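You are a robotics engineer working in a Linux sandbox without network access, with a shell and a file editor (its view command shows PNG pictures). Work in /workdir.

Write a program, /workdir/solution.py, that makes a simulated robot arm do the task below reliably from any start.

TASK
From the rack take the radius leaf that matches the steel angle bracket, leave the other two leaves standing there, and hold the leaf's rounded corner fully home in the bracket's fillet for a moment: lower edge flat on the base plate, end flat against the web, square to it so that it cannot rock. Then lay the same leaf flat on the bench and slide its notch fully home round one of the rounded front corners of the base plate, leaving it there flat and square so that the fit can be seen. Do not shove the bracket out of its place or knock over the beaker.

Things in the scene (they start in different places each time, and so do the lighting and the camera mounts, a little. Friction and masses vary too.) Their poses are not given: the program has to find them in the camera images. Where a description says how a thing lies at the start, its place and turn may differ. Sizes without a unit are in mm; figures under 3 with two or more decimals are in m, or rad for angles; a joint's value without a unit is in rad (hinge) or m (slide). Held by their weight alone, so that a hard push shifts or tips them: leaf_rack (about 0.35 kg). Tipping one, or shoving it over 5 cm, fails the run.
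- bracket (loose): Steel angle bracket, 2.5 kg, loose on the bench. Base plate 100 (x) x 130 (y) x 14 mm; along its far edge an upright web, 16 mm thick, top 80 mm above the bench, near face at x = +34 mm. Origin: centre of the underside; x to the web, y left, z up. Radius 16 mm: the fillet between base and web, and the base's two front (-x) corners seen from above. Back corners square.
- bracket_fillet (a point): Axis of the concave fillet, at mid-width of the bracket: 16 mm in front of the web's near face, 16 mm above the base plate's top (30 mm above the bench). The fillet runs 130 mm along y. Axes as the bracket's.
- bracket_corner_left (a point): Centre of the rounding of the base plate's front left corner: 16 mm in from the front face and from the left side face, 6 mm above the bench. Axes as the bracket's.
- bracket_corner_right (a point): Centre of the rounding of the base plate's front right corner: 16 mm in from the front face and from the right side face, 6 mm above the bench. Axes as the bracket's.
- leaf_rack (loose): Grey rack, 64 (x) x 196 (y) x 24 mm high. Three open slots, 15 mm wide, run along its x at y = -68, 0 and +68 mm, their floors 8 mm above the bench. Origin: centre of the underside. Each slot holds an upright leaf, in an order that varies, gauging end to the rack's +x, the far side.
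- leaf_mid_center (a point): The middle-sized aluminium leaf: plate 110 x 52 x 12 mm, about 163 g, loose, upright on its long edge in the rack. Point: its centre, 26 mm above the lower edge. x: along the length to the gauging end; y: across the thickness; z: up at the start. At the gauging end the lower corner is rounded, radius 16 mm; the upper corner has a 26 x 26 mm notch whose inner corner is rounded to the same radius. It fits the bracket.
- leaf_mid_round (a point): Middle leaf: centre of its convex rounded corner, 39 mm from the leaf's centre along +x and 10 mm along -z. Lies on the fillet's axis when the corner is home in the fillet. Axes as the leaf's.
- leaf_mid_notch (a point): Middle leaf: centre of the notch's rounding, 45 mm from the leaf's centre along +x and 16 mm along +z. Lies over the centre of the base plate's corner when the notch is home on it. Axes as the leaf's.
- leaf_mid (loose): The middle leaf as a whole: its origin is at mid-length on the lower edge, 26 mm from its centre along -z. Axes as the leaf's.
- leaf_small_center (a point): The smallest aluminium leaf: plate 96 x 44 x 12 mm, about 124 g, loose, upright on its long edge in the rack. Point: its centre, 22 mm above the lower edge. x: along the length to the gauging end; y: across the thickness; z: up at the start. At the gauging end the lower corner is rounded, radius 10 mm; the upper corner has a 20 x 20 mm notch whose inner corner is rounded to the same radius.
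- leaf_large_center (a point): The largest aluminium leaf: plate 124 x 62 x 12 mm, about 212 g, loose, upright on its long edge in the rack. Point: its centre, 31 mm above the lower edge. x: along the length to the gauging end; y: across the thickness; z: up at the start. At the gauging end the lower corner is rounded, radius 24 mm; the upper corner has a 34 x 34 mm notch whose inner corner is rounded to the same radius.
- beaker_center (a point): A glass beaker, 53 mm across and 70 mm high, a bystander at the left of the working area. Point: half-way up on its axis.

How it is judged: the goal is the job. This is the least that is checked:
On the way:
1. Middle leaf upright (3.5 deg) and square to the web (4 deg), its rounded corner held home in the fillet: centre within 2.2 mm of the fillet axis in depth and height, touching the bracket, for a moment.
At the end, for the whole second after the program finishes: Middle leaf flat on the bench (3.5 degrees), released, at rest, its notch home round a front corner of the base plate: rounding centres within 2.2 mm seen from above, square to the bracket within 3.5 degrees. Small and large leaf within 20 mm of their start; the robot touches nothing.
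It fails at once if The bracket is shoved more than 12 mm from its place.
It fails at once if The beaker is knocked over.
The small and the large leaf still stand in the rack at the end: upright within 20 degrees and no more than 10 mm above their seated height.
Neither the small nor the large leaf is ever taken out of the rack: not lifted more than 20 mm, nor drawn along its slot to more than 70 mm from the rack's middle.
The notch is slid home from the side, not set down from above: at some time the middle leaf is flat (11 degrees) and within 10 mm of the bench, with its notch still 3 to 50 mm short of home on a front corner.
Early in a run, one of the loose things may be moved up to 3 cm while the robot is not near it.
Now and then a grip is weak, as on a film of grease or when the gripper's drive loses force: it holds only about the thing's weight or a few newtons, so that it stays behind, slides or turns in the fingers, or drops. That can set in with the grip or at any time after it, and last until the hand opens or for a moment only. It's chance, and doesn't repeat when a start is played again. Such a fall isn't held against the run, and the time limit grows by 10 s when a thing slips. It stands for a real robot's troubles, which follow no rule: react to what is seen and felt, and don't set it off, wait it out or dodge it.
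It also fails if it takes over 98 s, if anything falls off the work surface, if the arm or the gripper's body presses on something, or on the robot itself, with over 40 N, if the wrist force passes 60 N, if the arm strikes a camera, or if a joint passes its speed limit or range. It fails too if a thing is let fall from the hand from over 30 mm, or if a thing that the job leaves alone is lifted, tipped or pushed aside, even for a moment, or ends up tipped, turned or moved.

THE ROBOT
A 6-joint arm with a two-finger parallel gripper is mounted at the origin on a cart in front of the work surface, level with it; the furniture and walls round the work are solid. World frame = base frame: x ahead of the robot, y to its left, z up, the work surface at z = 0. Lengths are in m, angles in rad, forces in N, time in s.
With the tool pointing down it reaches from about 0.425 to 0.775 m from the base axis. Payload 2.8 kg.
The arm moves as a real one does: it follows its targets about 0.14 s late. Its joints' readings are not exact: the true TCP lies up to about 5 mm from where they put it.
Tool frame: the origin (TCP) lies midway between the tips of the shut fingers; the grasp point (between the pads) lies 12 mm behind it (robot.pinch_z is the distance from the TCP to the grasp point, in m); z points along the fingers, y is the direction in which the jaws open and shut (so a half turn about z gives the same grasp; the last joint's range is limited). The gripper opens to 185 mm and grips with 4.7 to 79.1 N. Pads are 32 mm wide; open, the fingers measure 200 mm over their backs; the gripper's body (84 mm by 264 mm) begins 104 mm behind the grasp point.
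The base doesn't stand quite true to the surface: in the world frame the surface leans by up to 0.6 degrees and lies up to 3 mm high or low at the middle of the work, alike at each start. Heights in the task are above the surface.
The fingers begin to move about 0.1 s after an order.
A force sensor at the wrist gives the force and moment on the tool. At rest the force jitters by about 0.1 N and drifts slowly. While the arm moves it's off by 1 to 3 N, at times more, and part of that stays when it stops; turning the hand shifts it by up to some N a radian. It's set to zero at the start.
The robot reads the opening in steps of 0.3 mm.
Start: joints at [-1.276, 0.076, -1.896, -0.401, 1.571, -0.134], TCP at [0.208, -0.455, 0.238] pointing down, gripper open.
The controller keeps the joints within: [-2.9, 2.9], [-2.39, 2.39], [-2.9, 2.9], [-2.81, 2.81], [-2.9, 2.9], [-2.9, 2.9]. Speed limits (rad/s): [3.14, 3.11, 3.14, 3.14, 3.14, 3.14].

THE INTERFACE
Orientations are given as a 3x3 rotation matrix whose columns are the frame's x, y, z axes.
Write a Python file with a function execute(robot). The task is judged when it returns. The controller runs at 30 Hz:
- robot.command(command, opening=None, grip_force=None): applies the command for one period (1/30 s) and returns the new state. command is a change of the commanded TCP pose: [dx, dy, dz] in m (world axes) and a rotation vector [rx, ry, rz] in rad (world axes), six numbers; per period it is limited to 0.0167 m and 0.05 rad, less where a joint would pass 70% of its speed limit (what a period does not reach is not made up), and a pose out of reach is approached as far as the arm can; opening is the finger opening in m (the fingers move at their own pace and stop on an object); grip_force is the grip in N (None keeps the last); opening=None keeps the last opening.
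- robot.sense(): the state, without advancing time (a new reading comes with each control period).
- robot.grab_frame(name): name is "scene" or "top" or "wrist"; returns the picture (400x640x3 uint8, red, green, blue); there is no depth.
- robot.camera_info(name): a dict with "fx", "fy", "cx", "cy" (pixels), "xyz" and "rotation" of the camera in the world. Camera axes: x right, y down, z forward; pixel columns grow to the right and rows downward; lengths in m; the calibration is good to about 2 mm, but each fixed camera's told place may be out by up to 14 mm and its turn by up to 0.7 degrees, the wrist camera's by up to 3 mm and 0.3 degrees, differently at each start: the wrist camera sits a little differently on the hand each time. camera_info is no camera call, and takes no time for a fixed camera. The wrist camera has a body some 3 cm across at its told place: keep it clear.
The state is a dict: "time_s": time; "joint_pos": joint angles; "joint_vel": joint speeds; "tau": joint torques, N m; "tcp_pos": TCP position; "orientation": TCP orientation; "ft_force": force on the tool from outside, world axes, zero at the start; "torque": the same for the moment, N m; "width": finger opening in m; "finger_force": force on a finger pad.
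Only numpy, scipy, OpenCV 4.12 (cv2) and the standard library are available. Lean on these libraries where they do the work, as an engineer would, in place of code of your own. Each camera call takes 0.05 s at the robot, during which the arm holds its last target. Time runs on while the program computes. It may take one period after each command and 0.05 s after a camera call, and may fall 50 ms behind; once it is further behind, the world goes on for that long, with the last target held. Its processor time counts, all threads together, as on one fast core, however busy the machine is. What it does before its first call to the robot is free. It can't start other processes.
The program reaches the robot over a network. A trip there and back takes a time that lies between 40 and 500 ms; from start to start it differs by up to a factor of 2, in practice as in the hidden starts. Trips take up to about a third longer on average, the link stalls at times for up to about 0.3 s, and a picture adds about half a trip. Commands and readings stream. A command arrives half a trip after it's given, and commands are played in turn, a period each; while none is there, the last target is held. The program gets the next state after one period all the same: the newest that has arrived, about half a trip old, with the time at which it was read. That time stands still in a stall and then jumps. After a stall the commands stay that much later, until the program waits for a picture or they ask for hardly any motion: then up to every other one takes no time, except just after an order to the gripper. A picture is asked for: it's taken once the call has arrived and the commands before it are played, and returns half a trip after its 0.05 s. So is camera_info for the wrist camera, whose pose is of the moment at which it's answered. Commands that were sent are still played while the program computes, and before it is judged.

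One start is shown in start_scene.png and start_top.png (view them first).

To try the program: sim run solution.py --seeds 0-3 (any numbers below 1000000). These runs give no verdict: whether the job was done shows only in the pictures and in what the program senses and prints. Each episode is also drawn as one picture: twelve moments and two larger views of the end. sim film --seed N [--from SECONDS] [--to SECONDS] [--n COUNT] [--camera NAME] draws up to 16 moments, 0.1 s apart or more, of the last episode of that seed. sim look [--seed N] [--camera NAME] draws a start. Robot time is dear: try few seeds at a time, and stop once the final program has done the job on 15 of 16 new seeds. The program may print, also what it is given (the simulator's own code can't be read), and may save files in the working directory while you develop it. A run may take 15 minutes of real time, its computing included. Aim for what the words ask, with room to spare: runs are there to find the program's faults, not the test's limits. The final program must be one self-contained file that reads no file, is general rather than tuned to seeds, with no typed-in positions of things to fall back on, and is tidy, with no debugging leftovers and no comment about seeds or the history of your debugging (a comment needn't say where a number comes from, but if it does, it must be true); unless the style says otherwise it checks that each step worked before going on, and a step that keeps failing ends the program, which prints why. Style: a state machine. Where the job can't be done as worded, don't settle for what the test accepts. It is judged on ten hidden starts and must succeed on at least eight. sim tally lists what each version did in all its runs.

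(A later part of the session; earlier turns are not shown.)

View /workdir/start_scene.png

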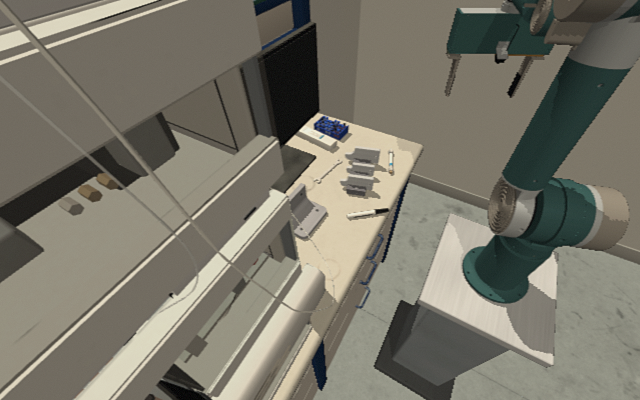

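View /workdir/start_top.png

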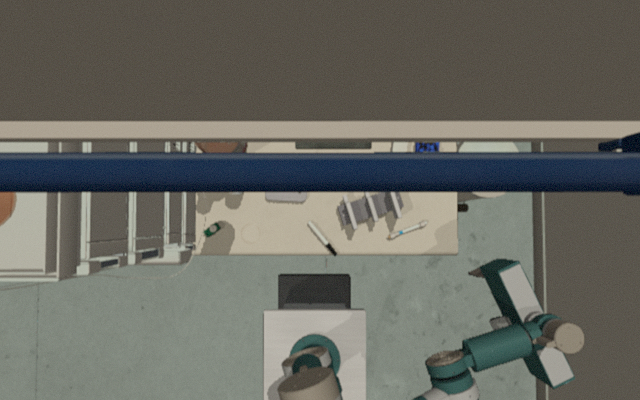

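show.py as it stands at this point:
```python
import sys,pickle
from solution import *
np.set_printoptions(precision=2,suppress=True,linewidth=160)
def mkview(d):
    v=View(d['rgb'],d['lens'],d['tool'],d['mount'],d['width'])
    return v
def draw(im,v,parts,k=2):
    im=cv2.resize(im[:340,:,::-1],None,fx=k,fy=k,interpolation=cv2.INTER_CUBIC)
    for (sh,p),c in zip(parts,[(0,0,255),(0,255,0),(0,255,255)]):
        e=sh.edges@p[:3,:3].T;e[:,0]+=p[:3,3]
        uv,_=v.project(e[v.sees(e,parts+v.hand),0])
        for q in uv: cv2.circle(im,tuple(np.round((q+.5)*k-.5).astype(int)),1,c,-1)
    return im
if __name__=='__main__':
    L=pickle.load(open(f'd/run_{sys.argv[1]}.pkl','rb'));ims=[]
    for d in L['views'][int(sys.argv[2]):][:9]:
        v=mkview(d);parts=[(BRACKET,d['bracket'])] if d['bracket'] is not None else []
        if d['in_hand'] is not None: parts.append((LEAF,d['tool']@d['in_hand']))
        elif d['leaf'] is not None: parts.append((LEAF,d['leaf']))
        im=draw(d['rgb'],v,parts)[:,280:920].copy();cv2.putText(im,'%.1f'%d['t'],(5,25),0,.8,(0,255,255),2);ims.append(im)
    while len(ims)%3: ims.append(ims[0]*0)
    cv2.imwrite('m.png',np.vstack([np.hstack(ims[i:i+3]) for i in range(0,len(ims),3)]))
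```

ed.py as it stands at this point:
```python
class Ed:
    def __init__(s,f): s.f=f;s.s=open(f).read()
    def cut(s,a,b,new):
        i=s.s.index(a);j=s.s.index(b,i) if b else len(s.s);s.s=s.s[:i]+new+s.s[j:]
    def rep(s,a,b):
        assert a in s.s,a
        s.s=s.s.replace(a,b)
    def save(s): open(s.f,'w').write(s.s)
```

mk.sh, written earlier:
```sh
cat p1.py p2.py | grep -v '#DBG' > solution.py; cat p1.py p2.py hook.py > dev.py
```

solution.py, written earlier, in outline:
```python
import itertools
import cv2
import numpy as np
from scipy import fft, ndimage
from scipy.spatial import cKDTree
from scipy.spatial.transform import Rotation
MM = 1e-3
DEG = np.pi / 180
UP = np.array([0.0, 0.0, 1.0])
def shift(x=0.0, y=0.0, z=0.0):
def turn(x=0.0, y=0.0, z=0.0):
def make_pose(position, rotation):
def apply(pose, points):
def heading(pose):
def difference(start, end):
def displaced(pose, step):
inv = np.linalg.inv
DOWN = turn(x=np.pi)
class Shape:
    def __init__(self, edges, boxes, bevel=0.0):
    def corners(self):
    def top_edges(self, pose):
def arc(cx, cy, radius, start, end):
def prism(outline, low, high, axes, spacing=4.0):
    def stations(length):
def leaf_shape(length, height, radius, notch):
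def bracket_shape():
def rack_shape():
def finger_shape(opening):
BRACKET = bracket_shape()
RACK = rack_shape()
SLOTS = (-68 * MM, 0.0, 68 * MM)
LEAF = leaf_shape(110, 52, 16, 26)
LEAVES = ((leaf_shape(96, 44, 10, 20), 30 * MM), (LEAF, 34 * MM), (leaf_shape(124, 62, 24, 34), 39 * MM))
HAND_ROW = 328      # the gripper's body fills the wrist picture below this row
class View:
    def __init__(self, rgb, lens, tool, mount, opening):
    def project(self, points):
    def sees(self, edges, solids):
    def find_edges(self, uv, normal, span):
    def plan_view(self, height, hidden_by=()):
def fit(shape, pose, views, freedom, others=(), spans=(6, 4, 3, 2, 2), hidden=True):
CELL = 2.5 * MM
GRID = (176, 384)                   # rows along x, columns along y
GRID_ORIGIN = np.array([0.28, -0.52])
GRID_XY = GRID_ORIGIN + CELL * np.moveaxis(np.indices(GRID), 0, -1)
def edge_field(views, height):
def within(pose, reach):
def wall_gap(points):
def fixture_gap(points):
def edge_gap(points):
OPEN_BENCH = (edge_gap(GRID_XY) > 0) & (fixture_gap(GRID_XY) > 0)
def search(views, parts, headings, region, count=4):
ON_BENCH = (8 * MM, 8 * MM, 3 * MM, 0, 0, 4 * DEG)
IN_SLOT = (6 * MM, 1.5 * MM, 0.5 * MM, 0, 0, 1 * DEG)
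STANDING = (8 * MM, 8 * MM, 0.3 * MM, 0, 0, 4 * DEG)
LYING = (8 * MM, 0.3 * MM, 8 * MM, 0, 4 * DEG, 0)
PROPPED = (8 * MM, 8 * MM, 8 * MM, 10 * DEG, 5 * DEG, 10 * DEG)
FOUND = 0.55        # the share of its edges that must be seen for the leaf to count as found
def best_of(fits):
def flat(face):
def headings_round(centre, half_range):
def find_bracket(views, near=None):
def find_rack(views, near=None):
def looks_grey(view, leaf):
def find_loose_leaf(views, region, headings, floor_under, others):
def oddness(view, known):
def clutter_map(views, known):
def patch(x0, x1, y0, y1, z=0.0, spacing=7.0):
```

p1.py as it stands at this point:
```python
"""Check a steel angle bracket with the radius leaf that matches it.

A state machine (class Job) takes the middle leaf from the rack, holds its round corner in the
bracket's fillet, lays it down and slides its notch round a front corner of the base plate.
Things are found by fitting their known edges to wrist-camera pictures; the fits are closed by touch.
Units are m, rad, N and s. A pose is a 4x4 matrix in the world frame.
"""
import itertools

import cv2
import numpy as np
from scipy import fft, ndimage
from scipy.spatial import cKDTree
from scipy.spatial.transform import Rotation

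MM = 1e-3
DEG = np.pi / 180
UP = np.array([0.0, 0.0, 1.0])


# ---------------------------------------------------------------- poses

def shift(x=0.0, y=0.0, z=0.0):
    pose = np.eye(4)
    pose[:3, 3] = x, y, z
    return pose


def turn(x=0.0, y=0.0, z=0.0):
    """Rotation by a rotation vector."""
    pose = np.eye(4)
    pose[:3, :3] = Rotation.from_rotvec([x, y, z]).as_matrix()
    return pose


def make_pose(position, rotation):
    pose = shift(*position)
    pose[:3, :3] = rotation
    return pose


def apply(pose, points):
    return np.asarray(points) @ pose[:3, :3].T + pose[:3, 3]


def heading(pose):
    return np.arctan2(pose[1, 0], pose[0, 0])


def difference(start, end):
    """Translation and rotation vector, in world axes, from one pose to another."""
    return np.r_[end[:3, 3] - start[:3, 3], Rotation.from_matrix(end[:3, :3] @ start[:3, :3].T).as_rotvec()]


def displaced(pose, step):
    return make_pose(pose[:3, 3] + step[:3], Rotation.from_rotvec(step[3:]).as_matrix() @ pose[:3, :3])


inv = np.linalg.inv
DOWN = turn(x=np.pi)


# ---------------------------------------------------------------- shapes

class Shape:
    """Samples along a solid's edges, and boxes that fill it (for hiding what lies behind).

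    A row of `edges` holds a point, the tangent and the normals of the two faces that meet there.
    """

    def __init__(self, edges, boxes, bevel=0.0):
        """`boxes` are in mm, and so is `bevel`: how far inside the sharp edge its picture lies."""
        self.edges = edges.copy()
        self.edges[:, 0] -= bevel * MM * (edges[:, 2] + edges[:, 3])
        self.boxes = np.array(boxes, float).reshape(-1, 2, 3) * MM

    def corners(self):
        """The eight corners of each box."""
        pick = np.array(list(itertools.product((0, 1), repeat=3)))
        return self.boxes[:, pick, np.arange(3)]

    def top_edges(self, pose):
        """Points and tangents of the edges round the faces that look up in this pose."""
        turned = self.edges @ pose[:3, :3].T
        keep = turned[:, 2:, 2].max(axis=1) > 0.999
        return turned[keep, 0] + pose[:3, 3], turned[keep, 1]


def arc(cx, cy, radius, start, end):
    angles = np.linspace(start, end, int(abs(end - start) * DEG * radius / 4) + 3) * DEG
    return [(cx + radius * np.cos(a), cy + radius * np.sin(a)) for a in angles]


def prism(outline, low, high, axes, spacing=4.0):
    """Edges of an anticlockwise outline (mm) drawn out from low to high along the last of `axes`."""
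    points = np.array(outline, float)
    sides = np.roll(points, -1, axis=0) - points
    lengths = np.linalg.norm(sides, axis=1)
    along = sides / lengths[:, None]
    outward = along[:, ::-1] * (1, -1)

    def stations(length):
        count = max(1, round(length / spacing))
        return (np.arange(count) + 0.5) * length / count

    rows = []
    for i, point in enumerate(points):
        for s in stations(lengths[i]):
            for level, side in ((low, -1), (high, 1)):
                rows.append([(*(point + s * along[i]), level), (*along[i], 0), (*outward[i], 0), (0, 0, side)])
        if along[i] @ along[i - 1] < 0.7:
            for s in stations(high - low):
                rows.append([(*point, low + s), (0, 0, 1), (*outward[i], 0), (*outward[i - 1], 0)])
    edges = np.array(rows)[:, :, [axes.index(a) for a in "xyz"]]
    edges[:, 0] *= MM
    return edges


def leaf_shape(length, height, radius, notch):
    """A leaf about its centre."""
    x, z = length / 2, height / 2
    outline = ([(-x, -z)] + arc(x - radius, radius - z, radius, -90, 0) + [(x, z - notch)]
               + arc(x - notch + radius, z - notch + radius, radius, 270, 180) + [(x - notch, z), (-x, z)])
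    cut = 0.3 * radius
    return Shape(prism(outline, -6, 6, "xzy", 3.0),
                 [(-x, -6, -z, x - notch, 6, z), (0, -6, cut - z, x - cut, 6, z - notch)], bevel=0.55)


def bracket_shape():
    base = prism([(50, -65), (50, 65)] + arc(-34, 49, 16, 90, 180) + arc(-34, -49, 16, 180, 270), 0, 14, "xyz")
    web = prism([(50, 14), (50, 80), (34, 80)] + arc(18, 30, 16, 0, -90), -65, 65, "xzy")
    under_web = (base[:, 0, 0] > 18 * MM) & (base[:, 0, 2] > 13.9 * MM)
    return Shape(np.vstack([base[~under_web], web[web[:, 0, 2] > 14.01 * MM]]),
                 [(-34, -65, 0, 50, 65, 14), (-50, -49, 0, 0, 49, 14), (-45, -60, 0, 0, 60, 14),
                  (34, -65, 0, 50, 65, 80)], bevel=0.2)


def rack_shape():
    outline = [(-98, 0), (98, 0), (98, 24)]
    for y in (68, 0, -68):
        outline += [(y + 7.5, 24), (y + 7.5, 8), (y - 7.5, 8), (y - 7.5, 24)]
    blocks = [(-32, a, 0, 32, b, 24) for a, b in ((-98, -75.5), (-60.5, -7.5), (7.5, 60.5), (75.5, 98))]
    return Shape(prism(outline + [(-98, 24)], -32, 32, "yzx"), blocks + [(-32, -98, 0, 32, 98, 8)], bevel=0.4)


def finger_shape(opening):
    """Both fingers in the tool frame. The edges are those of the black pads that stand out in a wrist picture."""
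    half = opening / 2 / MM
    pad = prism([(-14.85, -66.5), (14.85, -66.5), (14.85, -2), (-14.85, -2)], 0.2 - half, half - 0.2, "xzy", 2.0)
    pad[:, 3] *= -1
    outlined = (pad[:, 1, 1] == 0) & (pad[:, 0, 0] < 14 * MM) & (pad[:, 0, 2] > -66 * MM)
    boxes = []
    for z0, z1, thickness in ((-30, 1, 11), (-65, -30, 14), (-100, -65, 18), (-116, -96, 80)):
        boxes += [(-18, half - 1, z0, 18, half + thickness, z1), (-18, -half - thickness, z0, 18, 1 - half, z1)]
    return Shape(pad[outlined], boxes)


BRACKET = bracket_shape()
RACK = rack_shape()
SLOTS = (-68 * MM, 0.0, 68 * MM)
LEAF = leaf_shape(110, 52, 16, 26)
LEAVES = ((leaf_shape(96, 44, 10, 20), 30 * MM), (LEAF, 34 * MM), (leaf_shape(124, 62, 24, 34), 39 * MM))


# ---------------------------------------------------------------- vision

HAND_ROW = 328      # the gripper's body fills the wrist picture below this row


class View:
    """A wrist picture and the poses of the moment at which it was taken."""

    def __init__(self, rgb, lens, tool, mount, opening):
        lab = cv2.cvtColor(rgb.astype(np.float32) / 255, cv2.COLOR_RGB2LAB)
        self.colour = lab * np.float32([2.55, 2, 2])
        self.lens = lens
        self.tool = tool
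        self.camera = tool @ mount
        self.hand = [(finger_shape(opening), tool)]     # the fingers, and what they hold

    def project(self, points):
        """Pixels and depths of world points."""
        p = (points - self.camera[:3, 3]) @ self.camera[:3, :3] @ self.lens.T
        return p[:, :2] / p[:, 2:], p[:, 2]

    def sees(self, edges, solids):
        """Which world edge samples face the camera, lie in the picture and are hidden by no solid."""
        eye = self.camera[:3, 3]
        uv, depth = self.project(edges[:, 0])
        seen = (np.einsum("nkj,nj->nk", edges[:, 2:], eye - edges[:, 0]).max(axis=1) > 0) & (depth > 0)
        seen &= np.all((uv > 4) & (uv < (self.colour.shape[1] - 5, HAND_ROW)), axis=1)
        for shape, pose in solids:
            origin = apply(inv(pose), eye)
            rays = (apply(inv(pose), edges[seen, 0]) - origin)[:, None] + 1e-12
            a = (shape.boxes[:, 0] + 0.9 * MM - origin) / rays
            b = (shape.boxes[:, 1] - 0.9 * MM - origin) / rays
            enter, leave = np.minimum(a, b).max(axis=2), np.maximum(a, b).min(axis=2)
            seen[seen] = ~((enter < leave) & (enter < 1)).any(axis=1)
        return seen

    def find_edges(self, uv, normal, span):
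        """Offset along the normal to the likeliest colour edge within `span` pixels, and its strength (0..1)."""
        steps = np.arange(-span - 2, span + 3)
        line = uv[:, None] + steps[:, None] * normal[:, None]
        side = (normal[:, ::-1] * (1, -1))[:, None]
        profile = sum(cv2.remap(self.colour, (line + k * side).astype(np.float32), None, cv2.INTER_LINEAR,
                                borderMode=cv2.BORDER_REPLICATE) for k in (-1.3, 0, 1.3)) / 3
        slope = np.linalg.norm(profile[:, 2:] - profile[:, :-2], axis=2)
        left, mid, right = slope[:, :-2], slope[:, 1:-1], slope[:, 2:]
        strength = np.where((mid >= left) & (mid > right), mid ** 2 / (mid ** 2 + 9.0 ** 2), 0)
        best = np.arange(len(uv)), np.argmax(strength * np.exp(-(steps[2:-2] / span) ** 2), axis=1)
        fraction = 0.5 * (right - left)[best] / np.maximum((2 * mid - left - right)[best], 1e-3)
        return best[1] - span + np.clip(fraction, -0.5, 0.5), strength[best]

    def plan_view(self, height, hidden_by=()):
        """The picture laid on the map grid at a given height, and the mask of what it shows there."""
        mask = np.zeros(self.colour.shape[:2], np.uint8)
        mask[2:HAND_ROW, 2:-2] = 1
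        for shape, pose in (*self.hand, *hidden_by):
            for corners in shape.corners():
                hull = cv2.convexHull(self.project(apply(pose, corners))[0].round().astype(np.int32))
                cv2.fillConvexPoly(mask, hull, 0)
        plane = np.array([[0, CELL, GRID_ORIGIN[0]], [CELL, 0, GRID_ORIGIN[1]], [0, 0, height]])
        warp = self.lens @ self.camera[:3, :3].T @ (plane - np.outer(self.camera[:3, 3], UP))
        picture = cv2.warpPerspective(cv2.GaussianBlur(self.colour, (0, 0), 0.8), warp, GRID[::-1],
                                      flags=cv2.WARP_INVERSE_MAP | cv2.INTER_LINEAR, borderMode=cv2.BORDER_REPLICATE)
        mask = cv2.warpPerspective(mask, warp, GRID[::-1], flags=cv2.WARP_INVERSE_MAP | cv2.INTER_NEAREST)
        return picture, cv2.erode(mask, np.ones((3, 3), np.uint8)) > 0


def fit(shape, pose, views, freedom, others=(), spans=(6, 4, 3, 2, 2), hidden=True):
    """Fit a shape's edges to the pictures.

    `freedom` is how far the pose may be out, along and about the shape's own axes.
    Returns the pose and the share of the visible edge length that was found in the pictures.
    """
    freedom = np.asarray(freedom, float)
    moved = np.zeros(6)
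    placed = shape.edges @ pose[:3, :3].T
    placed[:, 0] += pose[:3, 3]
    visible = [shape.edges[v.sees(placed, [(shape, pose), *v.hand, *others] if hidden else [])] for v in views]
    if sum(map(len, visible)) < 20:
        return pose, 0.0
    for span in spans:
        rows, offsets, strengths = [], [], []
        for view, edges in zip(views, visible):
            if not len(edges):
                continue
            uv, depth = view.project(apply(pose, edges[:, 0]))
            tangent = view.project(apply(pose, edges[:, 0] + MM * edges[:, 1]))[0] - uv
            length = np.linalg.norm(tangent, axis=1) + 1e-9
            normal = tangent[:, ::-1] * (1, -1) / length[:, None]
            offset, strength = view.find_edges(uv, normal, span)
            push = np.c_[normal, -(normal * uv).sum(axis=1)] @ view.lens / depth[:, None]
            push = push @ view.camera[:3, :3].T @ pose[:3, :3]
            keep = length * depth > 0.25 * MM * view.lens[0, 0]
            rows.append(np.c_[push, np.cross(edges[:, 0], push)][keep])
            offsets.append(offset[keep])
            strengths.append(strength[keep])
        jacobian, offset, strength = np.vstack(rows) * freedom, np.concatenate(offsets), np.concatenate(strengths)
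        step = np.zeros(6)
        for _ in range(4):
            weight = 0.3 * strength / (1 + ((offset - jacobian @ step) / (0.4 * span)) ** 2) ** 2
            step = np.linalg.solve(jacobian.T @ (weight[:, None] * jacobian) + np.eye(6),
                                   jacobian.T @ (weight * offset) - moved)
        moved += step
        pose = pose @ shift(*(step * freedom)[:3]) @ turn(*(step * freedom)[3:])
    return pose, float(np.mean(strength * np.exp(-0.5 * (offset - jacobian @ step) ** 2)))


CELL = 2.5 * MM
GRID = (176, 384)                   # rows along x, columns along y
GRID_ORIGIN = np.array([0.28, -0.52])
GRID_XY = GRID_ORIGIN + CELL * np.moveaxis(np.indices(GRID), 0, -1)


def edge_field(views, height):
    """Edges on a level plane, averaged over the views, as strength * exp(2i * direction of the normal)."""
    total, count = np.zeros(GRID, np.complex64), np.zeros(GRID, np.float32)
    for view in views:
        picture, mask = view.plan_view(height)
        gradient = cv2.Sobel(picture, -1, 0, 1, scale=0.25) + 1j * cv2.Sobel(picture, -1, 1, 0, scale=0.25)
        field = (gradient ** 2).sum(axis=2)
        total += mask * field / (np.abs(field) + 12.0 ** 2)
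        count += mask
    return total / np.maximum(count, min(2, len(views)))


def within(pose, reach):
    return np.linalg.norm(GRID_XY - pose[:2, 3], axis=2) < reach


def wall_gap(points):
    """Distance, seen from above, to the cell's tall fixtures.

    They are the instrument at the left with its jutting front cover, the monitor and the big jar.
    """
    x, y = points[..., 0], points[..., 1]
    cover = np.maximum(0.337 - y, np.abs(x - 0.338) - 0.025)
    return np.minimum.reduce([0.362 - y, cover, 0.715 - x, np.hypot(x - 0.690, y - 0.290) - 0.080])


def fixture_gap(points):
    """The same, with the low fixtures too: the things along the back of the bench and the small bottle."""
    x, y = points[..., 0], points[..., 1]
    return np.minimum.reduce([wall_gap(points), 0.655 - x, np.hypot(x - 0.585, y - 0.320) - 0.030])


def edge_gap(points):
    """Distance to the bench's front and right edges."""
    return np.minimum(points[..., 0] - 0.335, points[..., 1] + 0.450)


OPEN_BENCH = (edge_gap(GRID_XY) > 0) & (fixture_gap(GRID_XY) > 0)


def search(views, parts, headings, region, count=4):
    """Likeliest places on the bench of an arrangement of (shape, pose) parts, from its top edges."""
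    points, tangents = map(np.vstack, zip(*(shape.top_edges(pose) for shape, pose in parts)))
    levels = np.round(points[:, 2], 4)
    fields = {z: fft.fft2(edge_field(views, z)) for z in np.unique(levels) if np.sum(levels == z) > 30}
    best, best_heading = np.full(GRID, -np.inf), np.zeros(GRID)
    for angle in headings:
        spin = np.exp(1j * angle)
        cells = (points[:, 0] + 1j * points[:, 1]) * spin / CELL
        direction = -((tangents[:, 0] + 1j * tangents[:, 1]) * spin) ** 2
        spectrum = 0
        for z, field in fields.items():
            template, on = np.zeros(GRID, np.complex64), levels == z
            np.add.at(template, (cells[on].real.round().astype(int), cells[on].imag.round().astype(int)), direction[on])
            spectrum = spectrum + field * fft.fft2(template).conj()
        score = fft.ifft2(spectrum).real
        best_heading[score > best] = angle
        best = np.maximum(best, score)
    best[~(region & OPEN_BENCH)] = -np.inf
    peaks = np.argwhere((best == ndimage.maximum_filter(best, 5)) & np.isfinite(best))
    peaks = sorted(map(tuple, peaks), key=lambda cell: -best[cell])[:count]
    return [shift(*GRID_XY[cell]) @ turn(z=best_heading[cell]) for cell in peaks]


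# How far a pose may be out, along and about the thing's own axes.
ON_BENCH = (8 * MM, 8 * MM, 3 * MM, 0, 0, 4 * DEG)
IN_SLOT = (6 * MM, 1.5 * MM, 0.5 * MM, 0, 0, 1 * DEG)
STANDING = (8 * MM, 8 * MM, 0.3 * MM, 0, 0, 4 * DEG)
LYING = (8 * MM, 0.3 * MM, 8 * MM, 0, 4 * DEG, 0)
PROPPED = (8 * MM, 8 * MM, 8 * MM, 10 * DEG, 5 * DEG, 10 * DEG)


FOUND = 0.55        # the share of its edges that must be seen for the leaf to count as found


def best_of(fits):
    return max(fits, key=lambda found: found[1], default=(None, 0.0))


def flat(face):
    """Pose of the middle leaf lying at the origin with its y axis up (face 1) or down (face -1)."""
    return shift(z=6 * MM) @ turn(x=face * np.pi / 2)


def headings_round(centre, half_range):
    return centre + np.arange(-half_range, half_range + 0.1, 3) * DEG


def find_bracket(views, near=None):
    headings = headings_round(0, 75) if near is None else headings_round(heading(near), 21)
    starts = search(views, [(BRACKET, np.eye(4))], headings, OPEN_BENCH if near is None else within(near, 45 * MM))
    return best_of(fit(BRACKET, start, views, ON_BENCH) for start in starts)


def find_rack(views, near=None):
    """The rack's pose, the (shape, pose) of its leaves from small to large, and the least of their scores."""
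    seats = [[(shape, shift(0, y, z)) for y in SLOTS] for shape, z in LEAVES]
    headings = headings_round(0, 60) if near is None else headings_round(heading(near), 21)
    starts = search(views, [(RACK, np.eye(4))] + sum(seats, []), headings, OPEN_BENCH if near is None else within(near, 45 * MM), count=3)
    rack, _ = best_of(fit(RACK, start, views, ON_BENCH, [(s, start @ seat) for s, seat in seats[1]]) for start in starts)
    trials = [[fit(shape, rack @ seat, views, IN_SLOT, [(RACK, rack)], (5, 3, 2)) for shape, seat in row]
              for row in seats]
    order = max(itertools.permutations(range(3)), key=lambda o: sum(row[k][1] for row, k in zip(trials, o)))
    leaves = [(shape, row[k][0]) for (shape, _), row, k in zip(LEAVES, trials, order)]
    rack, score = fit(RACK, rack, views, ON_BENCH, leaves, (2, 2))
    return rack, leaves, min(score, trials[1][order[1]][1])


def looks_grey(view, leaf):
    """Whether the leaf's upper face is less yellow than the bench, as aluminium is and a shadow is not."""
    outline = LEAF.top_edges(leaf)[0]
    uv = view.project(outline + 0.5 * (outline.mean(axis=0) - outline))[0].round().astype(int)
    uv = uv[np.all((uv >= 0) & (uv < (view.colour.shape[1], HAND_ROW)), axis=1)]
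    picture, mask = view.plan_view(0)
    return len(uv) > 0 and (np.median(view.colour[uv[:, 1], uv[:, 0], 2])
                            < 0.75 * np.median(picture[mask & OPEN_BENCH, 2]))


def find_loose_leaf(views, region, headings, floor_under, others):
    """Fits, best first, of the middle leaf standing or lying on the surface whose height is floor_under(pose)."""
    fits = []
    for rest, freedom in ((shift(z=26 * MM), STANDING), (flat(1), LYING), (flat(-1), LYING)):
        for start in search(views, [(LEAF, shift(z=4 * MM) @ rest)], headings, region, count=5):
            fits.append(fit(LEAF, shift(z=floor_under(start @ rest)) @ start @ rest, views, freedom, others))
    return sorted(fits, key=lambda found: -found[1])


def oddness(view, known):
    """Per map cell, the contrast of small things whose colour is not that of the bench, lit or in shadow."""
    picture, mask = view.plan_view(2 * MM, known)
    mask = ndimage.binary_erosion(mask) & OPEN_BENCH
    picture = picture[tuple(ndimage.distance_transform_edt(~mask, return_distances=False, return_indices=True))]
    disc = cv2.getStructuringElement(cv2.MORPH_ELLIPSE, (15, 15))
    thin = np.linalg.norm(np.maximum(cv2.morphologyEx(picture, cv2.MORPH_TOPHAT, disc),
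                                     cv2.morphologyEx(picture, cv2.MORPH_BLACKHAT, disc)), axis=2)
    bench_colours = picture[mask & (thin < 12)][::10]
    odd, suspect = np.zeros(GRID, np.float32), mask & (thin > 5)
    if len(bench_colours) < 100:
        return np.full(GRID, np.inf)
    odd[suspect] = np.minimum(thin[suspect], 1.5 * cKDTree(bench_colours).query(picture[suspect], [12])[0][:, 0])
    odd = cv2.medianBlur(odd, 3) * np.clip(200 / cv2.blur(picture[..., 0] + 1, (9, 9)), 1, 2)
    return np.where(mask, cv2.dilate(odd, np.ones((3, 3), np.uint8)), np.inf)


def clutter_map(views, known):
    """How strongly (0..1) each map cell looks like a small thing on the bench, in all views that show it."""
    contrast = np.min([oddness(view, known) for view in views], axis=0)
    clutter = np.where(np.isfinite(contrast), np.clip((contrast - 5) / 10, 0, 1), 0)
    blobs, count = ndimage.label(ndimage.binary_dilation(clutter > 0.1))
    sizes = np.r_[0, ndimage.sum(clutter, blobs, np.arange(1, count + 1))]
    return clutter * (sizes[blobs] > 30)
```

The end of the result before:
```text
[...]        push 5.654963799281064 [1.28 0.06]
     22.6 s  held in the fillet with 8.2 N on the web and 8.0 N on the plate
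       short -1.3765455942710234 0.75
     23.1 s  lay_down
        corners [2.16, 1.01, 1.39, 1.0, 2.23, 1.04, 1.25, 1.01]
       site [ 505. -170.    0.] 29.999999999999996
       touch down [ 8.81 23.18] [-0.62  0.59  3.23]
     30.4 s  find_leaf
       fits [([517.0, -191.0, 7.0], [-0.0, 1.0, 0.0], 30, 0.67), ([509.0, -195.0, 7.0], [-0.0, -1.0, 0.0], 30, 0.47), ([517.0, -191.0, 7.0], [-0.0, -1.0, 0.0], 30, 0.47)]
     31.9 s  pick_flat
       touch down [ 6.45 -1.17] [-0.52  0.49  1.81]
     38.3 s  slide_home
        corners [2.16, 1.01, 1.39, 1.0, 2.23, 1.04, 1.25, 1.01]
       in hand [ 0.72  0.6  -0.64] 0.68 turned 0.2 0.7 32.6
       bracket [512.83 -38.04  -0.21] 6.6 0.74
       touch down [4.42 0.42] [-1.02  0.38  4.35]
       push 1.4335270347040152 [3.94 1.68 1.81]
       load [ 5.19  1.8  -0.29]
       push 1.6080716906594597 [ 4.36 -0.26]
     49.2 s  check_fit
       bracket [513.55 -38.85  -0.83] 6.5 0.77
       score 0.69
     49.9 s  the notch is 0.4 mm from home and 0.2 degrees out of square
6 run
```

```bash
cd /workdir; cat > fin.py <<'E'
from show import *
ims=[]
for t in sys.argv[1:]:
    L=pickle.load(open(f'd/run_{t}.pkl','rb'));d=L['views'][-1];v=mkview(d)
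    v.hand.append((LEAF,d['leaf']));b,sb=fit(BRACKET,d['bracket'],[v],ON_BENCH);v.hand.pop()
    sp,f=spot_of(d['leaf']);l,s=fit(LEAF,at_height(sp,b[2,3])@flat(f),[v],LYING,[(BRACKET,b)],(10,7,5,3,2,2))
    c=min(CORNERS,key=lambda c:c.error(b,l)[0]+c.error(b,l)[1]);print(t,(inv(b@c.spot@flat(f))@l)[:3,3]*1e3,c.error(b,l)[1]/DEG,sb,s)
    u,w=v.project(apply(l,[c.notch]))[0][0].astype(int);k=4
    a=draw(d['rgb'],v,[(BRACKET,b),(LEAF,l)],k);r=cv2.resize(d['rgb'][:340,:,::-1],None,fx=k,fy=k,interpolation=cv2.INTER_CUBIC)
    sl=np.s_[max(0,w-35)*k:(max(0,w-35)+160)*k,(u-58)*k:(u+58)*k]
    ims.append(np.vstack([r[sl],a[sl]]))
while len(ims)%4: ims.append(ims[0]*0)
cv2.imwrite('m.png',np.vstack([np.hstack(ims[i:i+4]) for i in range(0,len(ims),4)]))
E
python3 fin.py 379673 404712 379727 389045
```

View /workdir/m.png

```text
379673 [-1.52 -0.02  0.8 ] 0.4395945924003185 0.7332351069258002 0.8554032096397448
404712 [ 0.97  0.02 -1.5 ] 0.5042216119046135 0.7646470739499122 0.6815346876793112
379727 [0.59 0.03 0.89] 0.16509112668283815 0.7286987244429294 0.646305332099652
389045 [ 0.08 -0.   -1.  ] 0.14456692783420463 0.8303736565222357 0.6607412067183616
```

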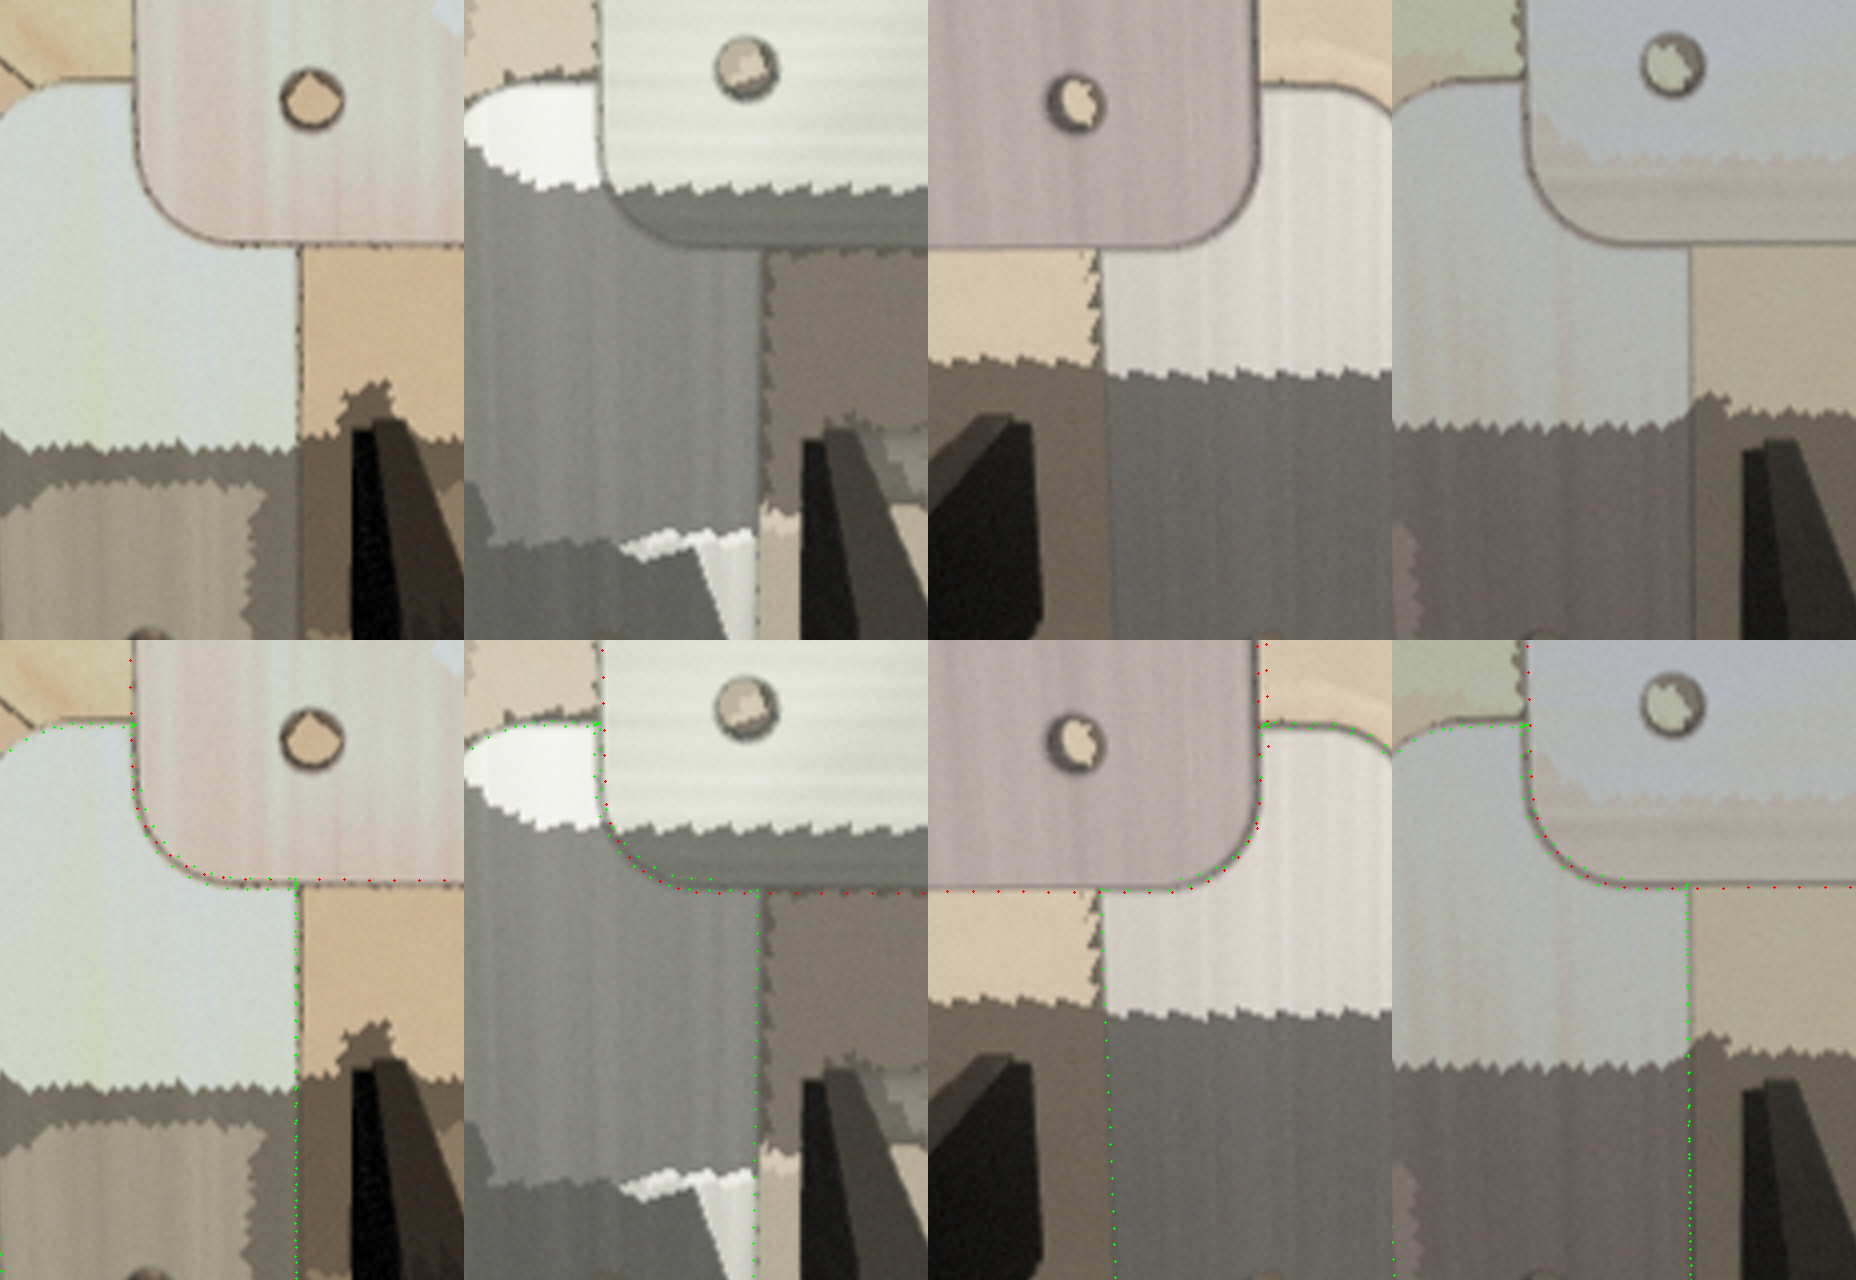

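```bash
cd /workdir; python3 - <<'E'
from ed import Ed
e=Ed('p1.py')
e.rep("steps = np.arange(-span - 2, span + 3)","steps = np.arange(-span - 4, span + 5)")
e.rep("""        left, mid, right =""","""        # Smoothing merges the two flanks of a bevel's thin dark line into one edge.
        slope = ndimage.convolve1d(slope, SM, axis=1)[:, 2:-2]
        left, mid, right =""")
e.rep("steps[2:-2]","steps[4:-4]")
e.rep("HAND_ROW = ","SM = (0.2, 0.35, 0.45, 0.35, 0.2)\nHAND_ROW = ")
e.save()
E
sh mk.sh; cat > t7.py <<'E'
from show import *
import solution as S,copy,glob
def ch(sh,c):
    s=copy.deepcopy(sh);s.edges[:,0]-=c*MM*(s.edges[:,2]+s.edges[:,3]);return s
R=[]
for f in sorted(glob.glob('d/run_*')):
    L=pickle.load(open(f,'rb'))
    if len(L['views'])>10: R.append((L,mkview(L['views'][-1])))
for sm in ((0,0,1,0,0),(0,.35,.6,.35,0),(.2,.35,.45,.35,.2),(.25,.33,.35,.33,.25)):
  S.SM=sm
  for cl,cb in ((.55,.2),(.4,.4),(.3,.2),(.4,.3),(.55,.5)):
    F,B=ch(LEAF,cl-.55),ch(BRACKET,cb-.2);o=[]
    for L,v in R:
        d=L['views'][-1]
        v.hand.append((F,d['leaf']));b,sb=fit(B,d['bracket'],[v],ON_BENCH);v.hand.pop()
        sp,f=spot_of(d['leaf']);l,s=fit(F,at_height(sp,b[2,3])@flat(f),[v],LYING,[(B,b)],(10,7,5,3,2,2))
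        c=min(CORNERS,key=lambda c:c.error(b,l)[0]+c.error(b,l)[1]);e=apply(inv(b@c.spot@flat(f))@l,c.notch)-c.notch
        zt=min(s_['tcp_pos'][2] for _,s_ in L['steps'][-200:])-.0025
        o.append([e[0]*1e3,e[2]*1e3,np.hypot(e[0],e[2])*1e3,c.error(b,l)[1]/DEG,sb,s,(b[2,3]-zt)*1e3])
    o=np.array(o);print(sm,cl,cb,o.mean(0),o.std(0)[[0,1,6]],o[:,2].max().round(2))
E
python3 t7.py
```

```text
(0, 0, 1, 0, 0) 0.55 0.2 [ 0.38 -0.12  0.86  0.29  0.76  0.73  0.94] [0.73 0.56 1.35] 1.89
(0, 0, 1, 0, 0) 0.4 0.4 [0.76 0.06 1.11 0.24 0.73 0.7  1.39] [0.82 0.55 1.38] 2.33
(0, 0, 1, 0, 0) 0.3 0.2 [0.4  0.06 1.05 0.28 0.76 0.68 0.94] [0.86 0.77 1.35] 2.02
(0, 0, 1, 0, 0) 0.4 0.3 [0.58 0.03 1.   0.27 0.74 0.7  1.26] [0.83 0.54 1.28] 2.11
(0, 0, 1, 0, 0) 0.55 0.5 [0.67 0.21 1.05 0.31 0.73 0.72 1.67] [0.81 0.54 1.45] 2.4
(0, 0.35, 0.6, 0.35, 0) 0.55 0.2 [0.24 0.02 0.78 0.27 0.73 0.71 0.85] [0.49 0.6  1.67] 1.05
(0, 0.35, 0.6, 0.35, 0) 0.4 0.4 [0.57 0.21 0.97 0.24 0.71 0.69 1.28] [0.7  0.57 1.59] 1.89
(0, 0.35, 0.6, 0.35, 0) 0.3 0.2 [0.23 0.13 0.98 0.2  0.73 0.67 0.85] [0.71 0.68 1.67] 1.42
(0, 0.35, 0.6, 0.35, 0) 0.4 0.3 [0.46 0.08 0.91 0.22 0.72 0.7  1.01] [0.67 0.55 1.58] 1.53
(0, 0.35, 0.6, 0.35, 0) 0.55 0.5 [0.6  0.31 0.91 0.31 0.7  0.71 1.67] [0.61 0.51 1.64] 1.88
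(0.2, 0.35, 0.45, 0.35, 0.2) 0.55 0.2 [0.23 0.13 0.53 0.28 0.73 0.68 0.85] [0.31 0.44 1.63] 0.98
(0.2, 0.35, 0.45, 0.35, 0.2) 0.4 0.4 [0.43 0.4  0.77 0.31 0.71 0.68 1.3 ] [0.53 0.41 1.68] 1.82
(0.2, 0.35, 0.45, 0.35, 0.2) 0.3 0.2 [0.16 0.23 0.61 0.27 0.73 0.67 0.85] [0.48 0.45 1.63] 1.56
(0.2, 0.35, 0.45, 0.35, 0.2) 0.4 0.3 [0.29 0.31 0.67 0.3  0.72 0.68 1.  ] [0.48 0.43 1.65] 1.59
(0.2, 0.35, 0.45, 0.35, 0.2) 0.55 0.5 [0.51 0.52 0.84 0.29 0.7  0.68 1.71] [0.5  0.33 1.66] 1.78
(0.25, 0.33, 0.35, 0.33, 0.25) 0.55 0.2 [0.16 0.12 0.56 0.32 0.73 0.66 0.67] [0.36 0.44 1.63] 0.98
(0.25, 0.33, 0.35, 0.33, 0.25) 0.4 0.4 [0.4  0.38 0.72 0.31 0.7  0.67 1.19] [0.47 0.36 1.61] 1.49
(0.25, 0.33, 0.35, 0.33, 0.25) 0.3 0.2 [0.11 0.2  0.56 0.32 0.73 0.67 0.67] [0.43 0.38 1.63] 1.26
(0.25, 0.33, 0.35, 0.33, 0.25) 0.4 0.3 [0.25 0.28 0.61 0.3  0.71 0.67 0.87] [0.42 0.38 1.58] 1.24
(0.25, 0.33, 0.35, 0.33, 0.25) 0.55 0.5 [0.5  0.54 0.84 0.31 0.7  0.67 1.65] [0.45 0.28 1.61] 1.43
```

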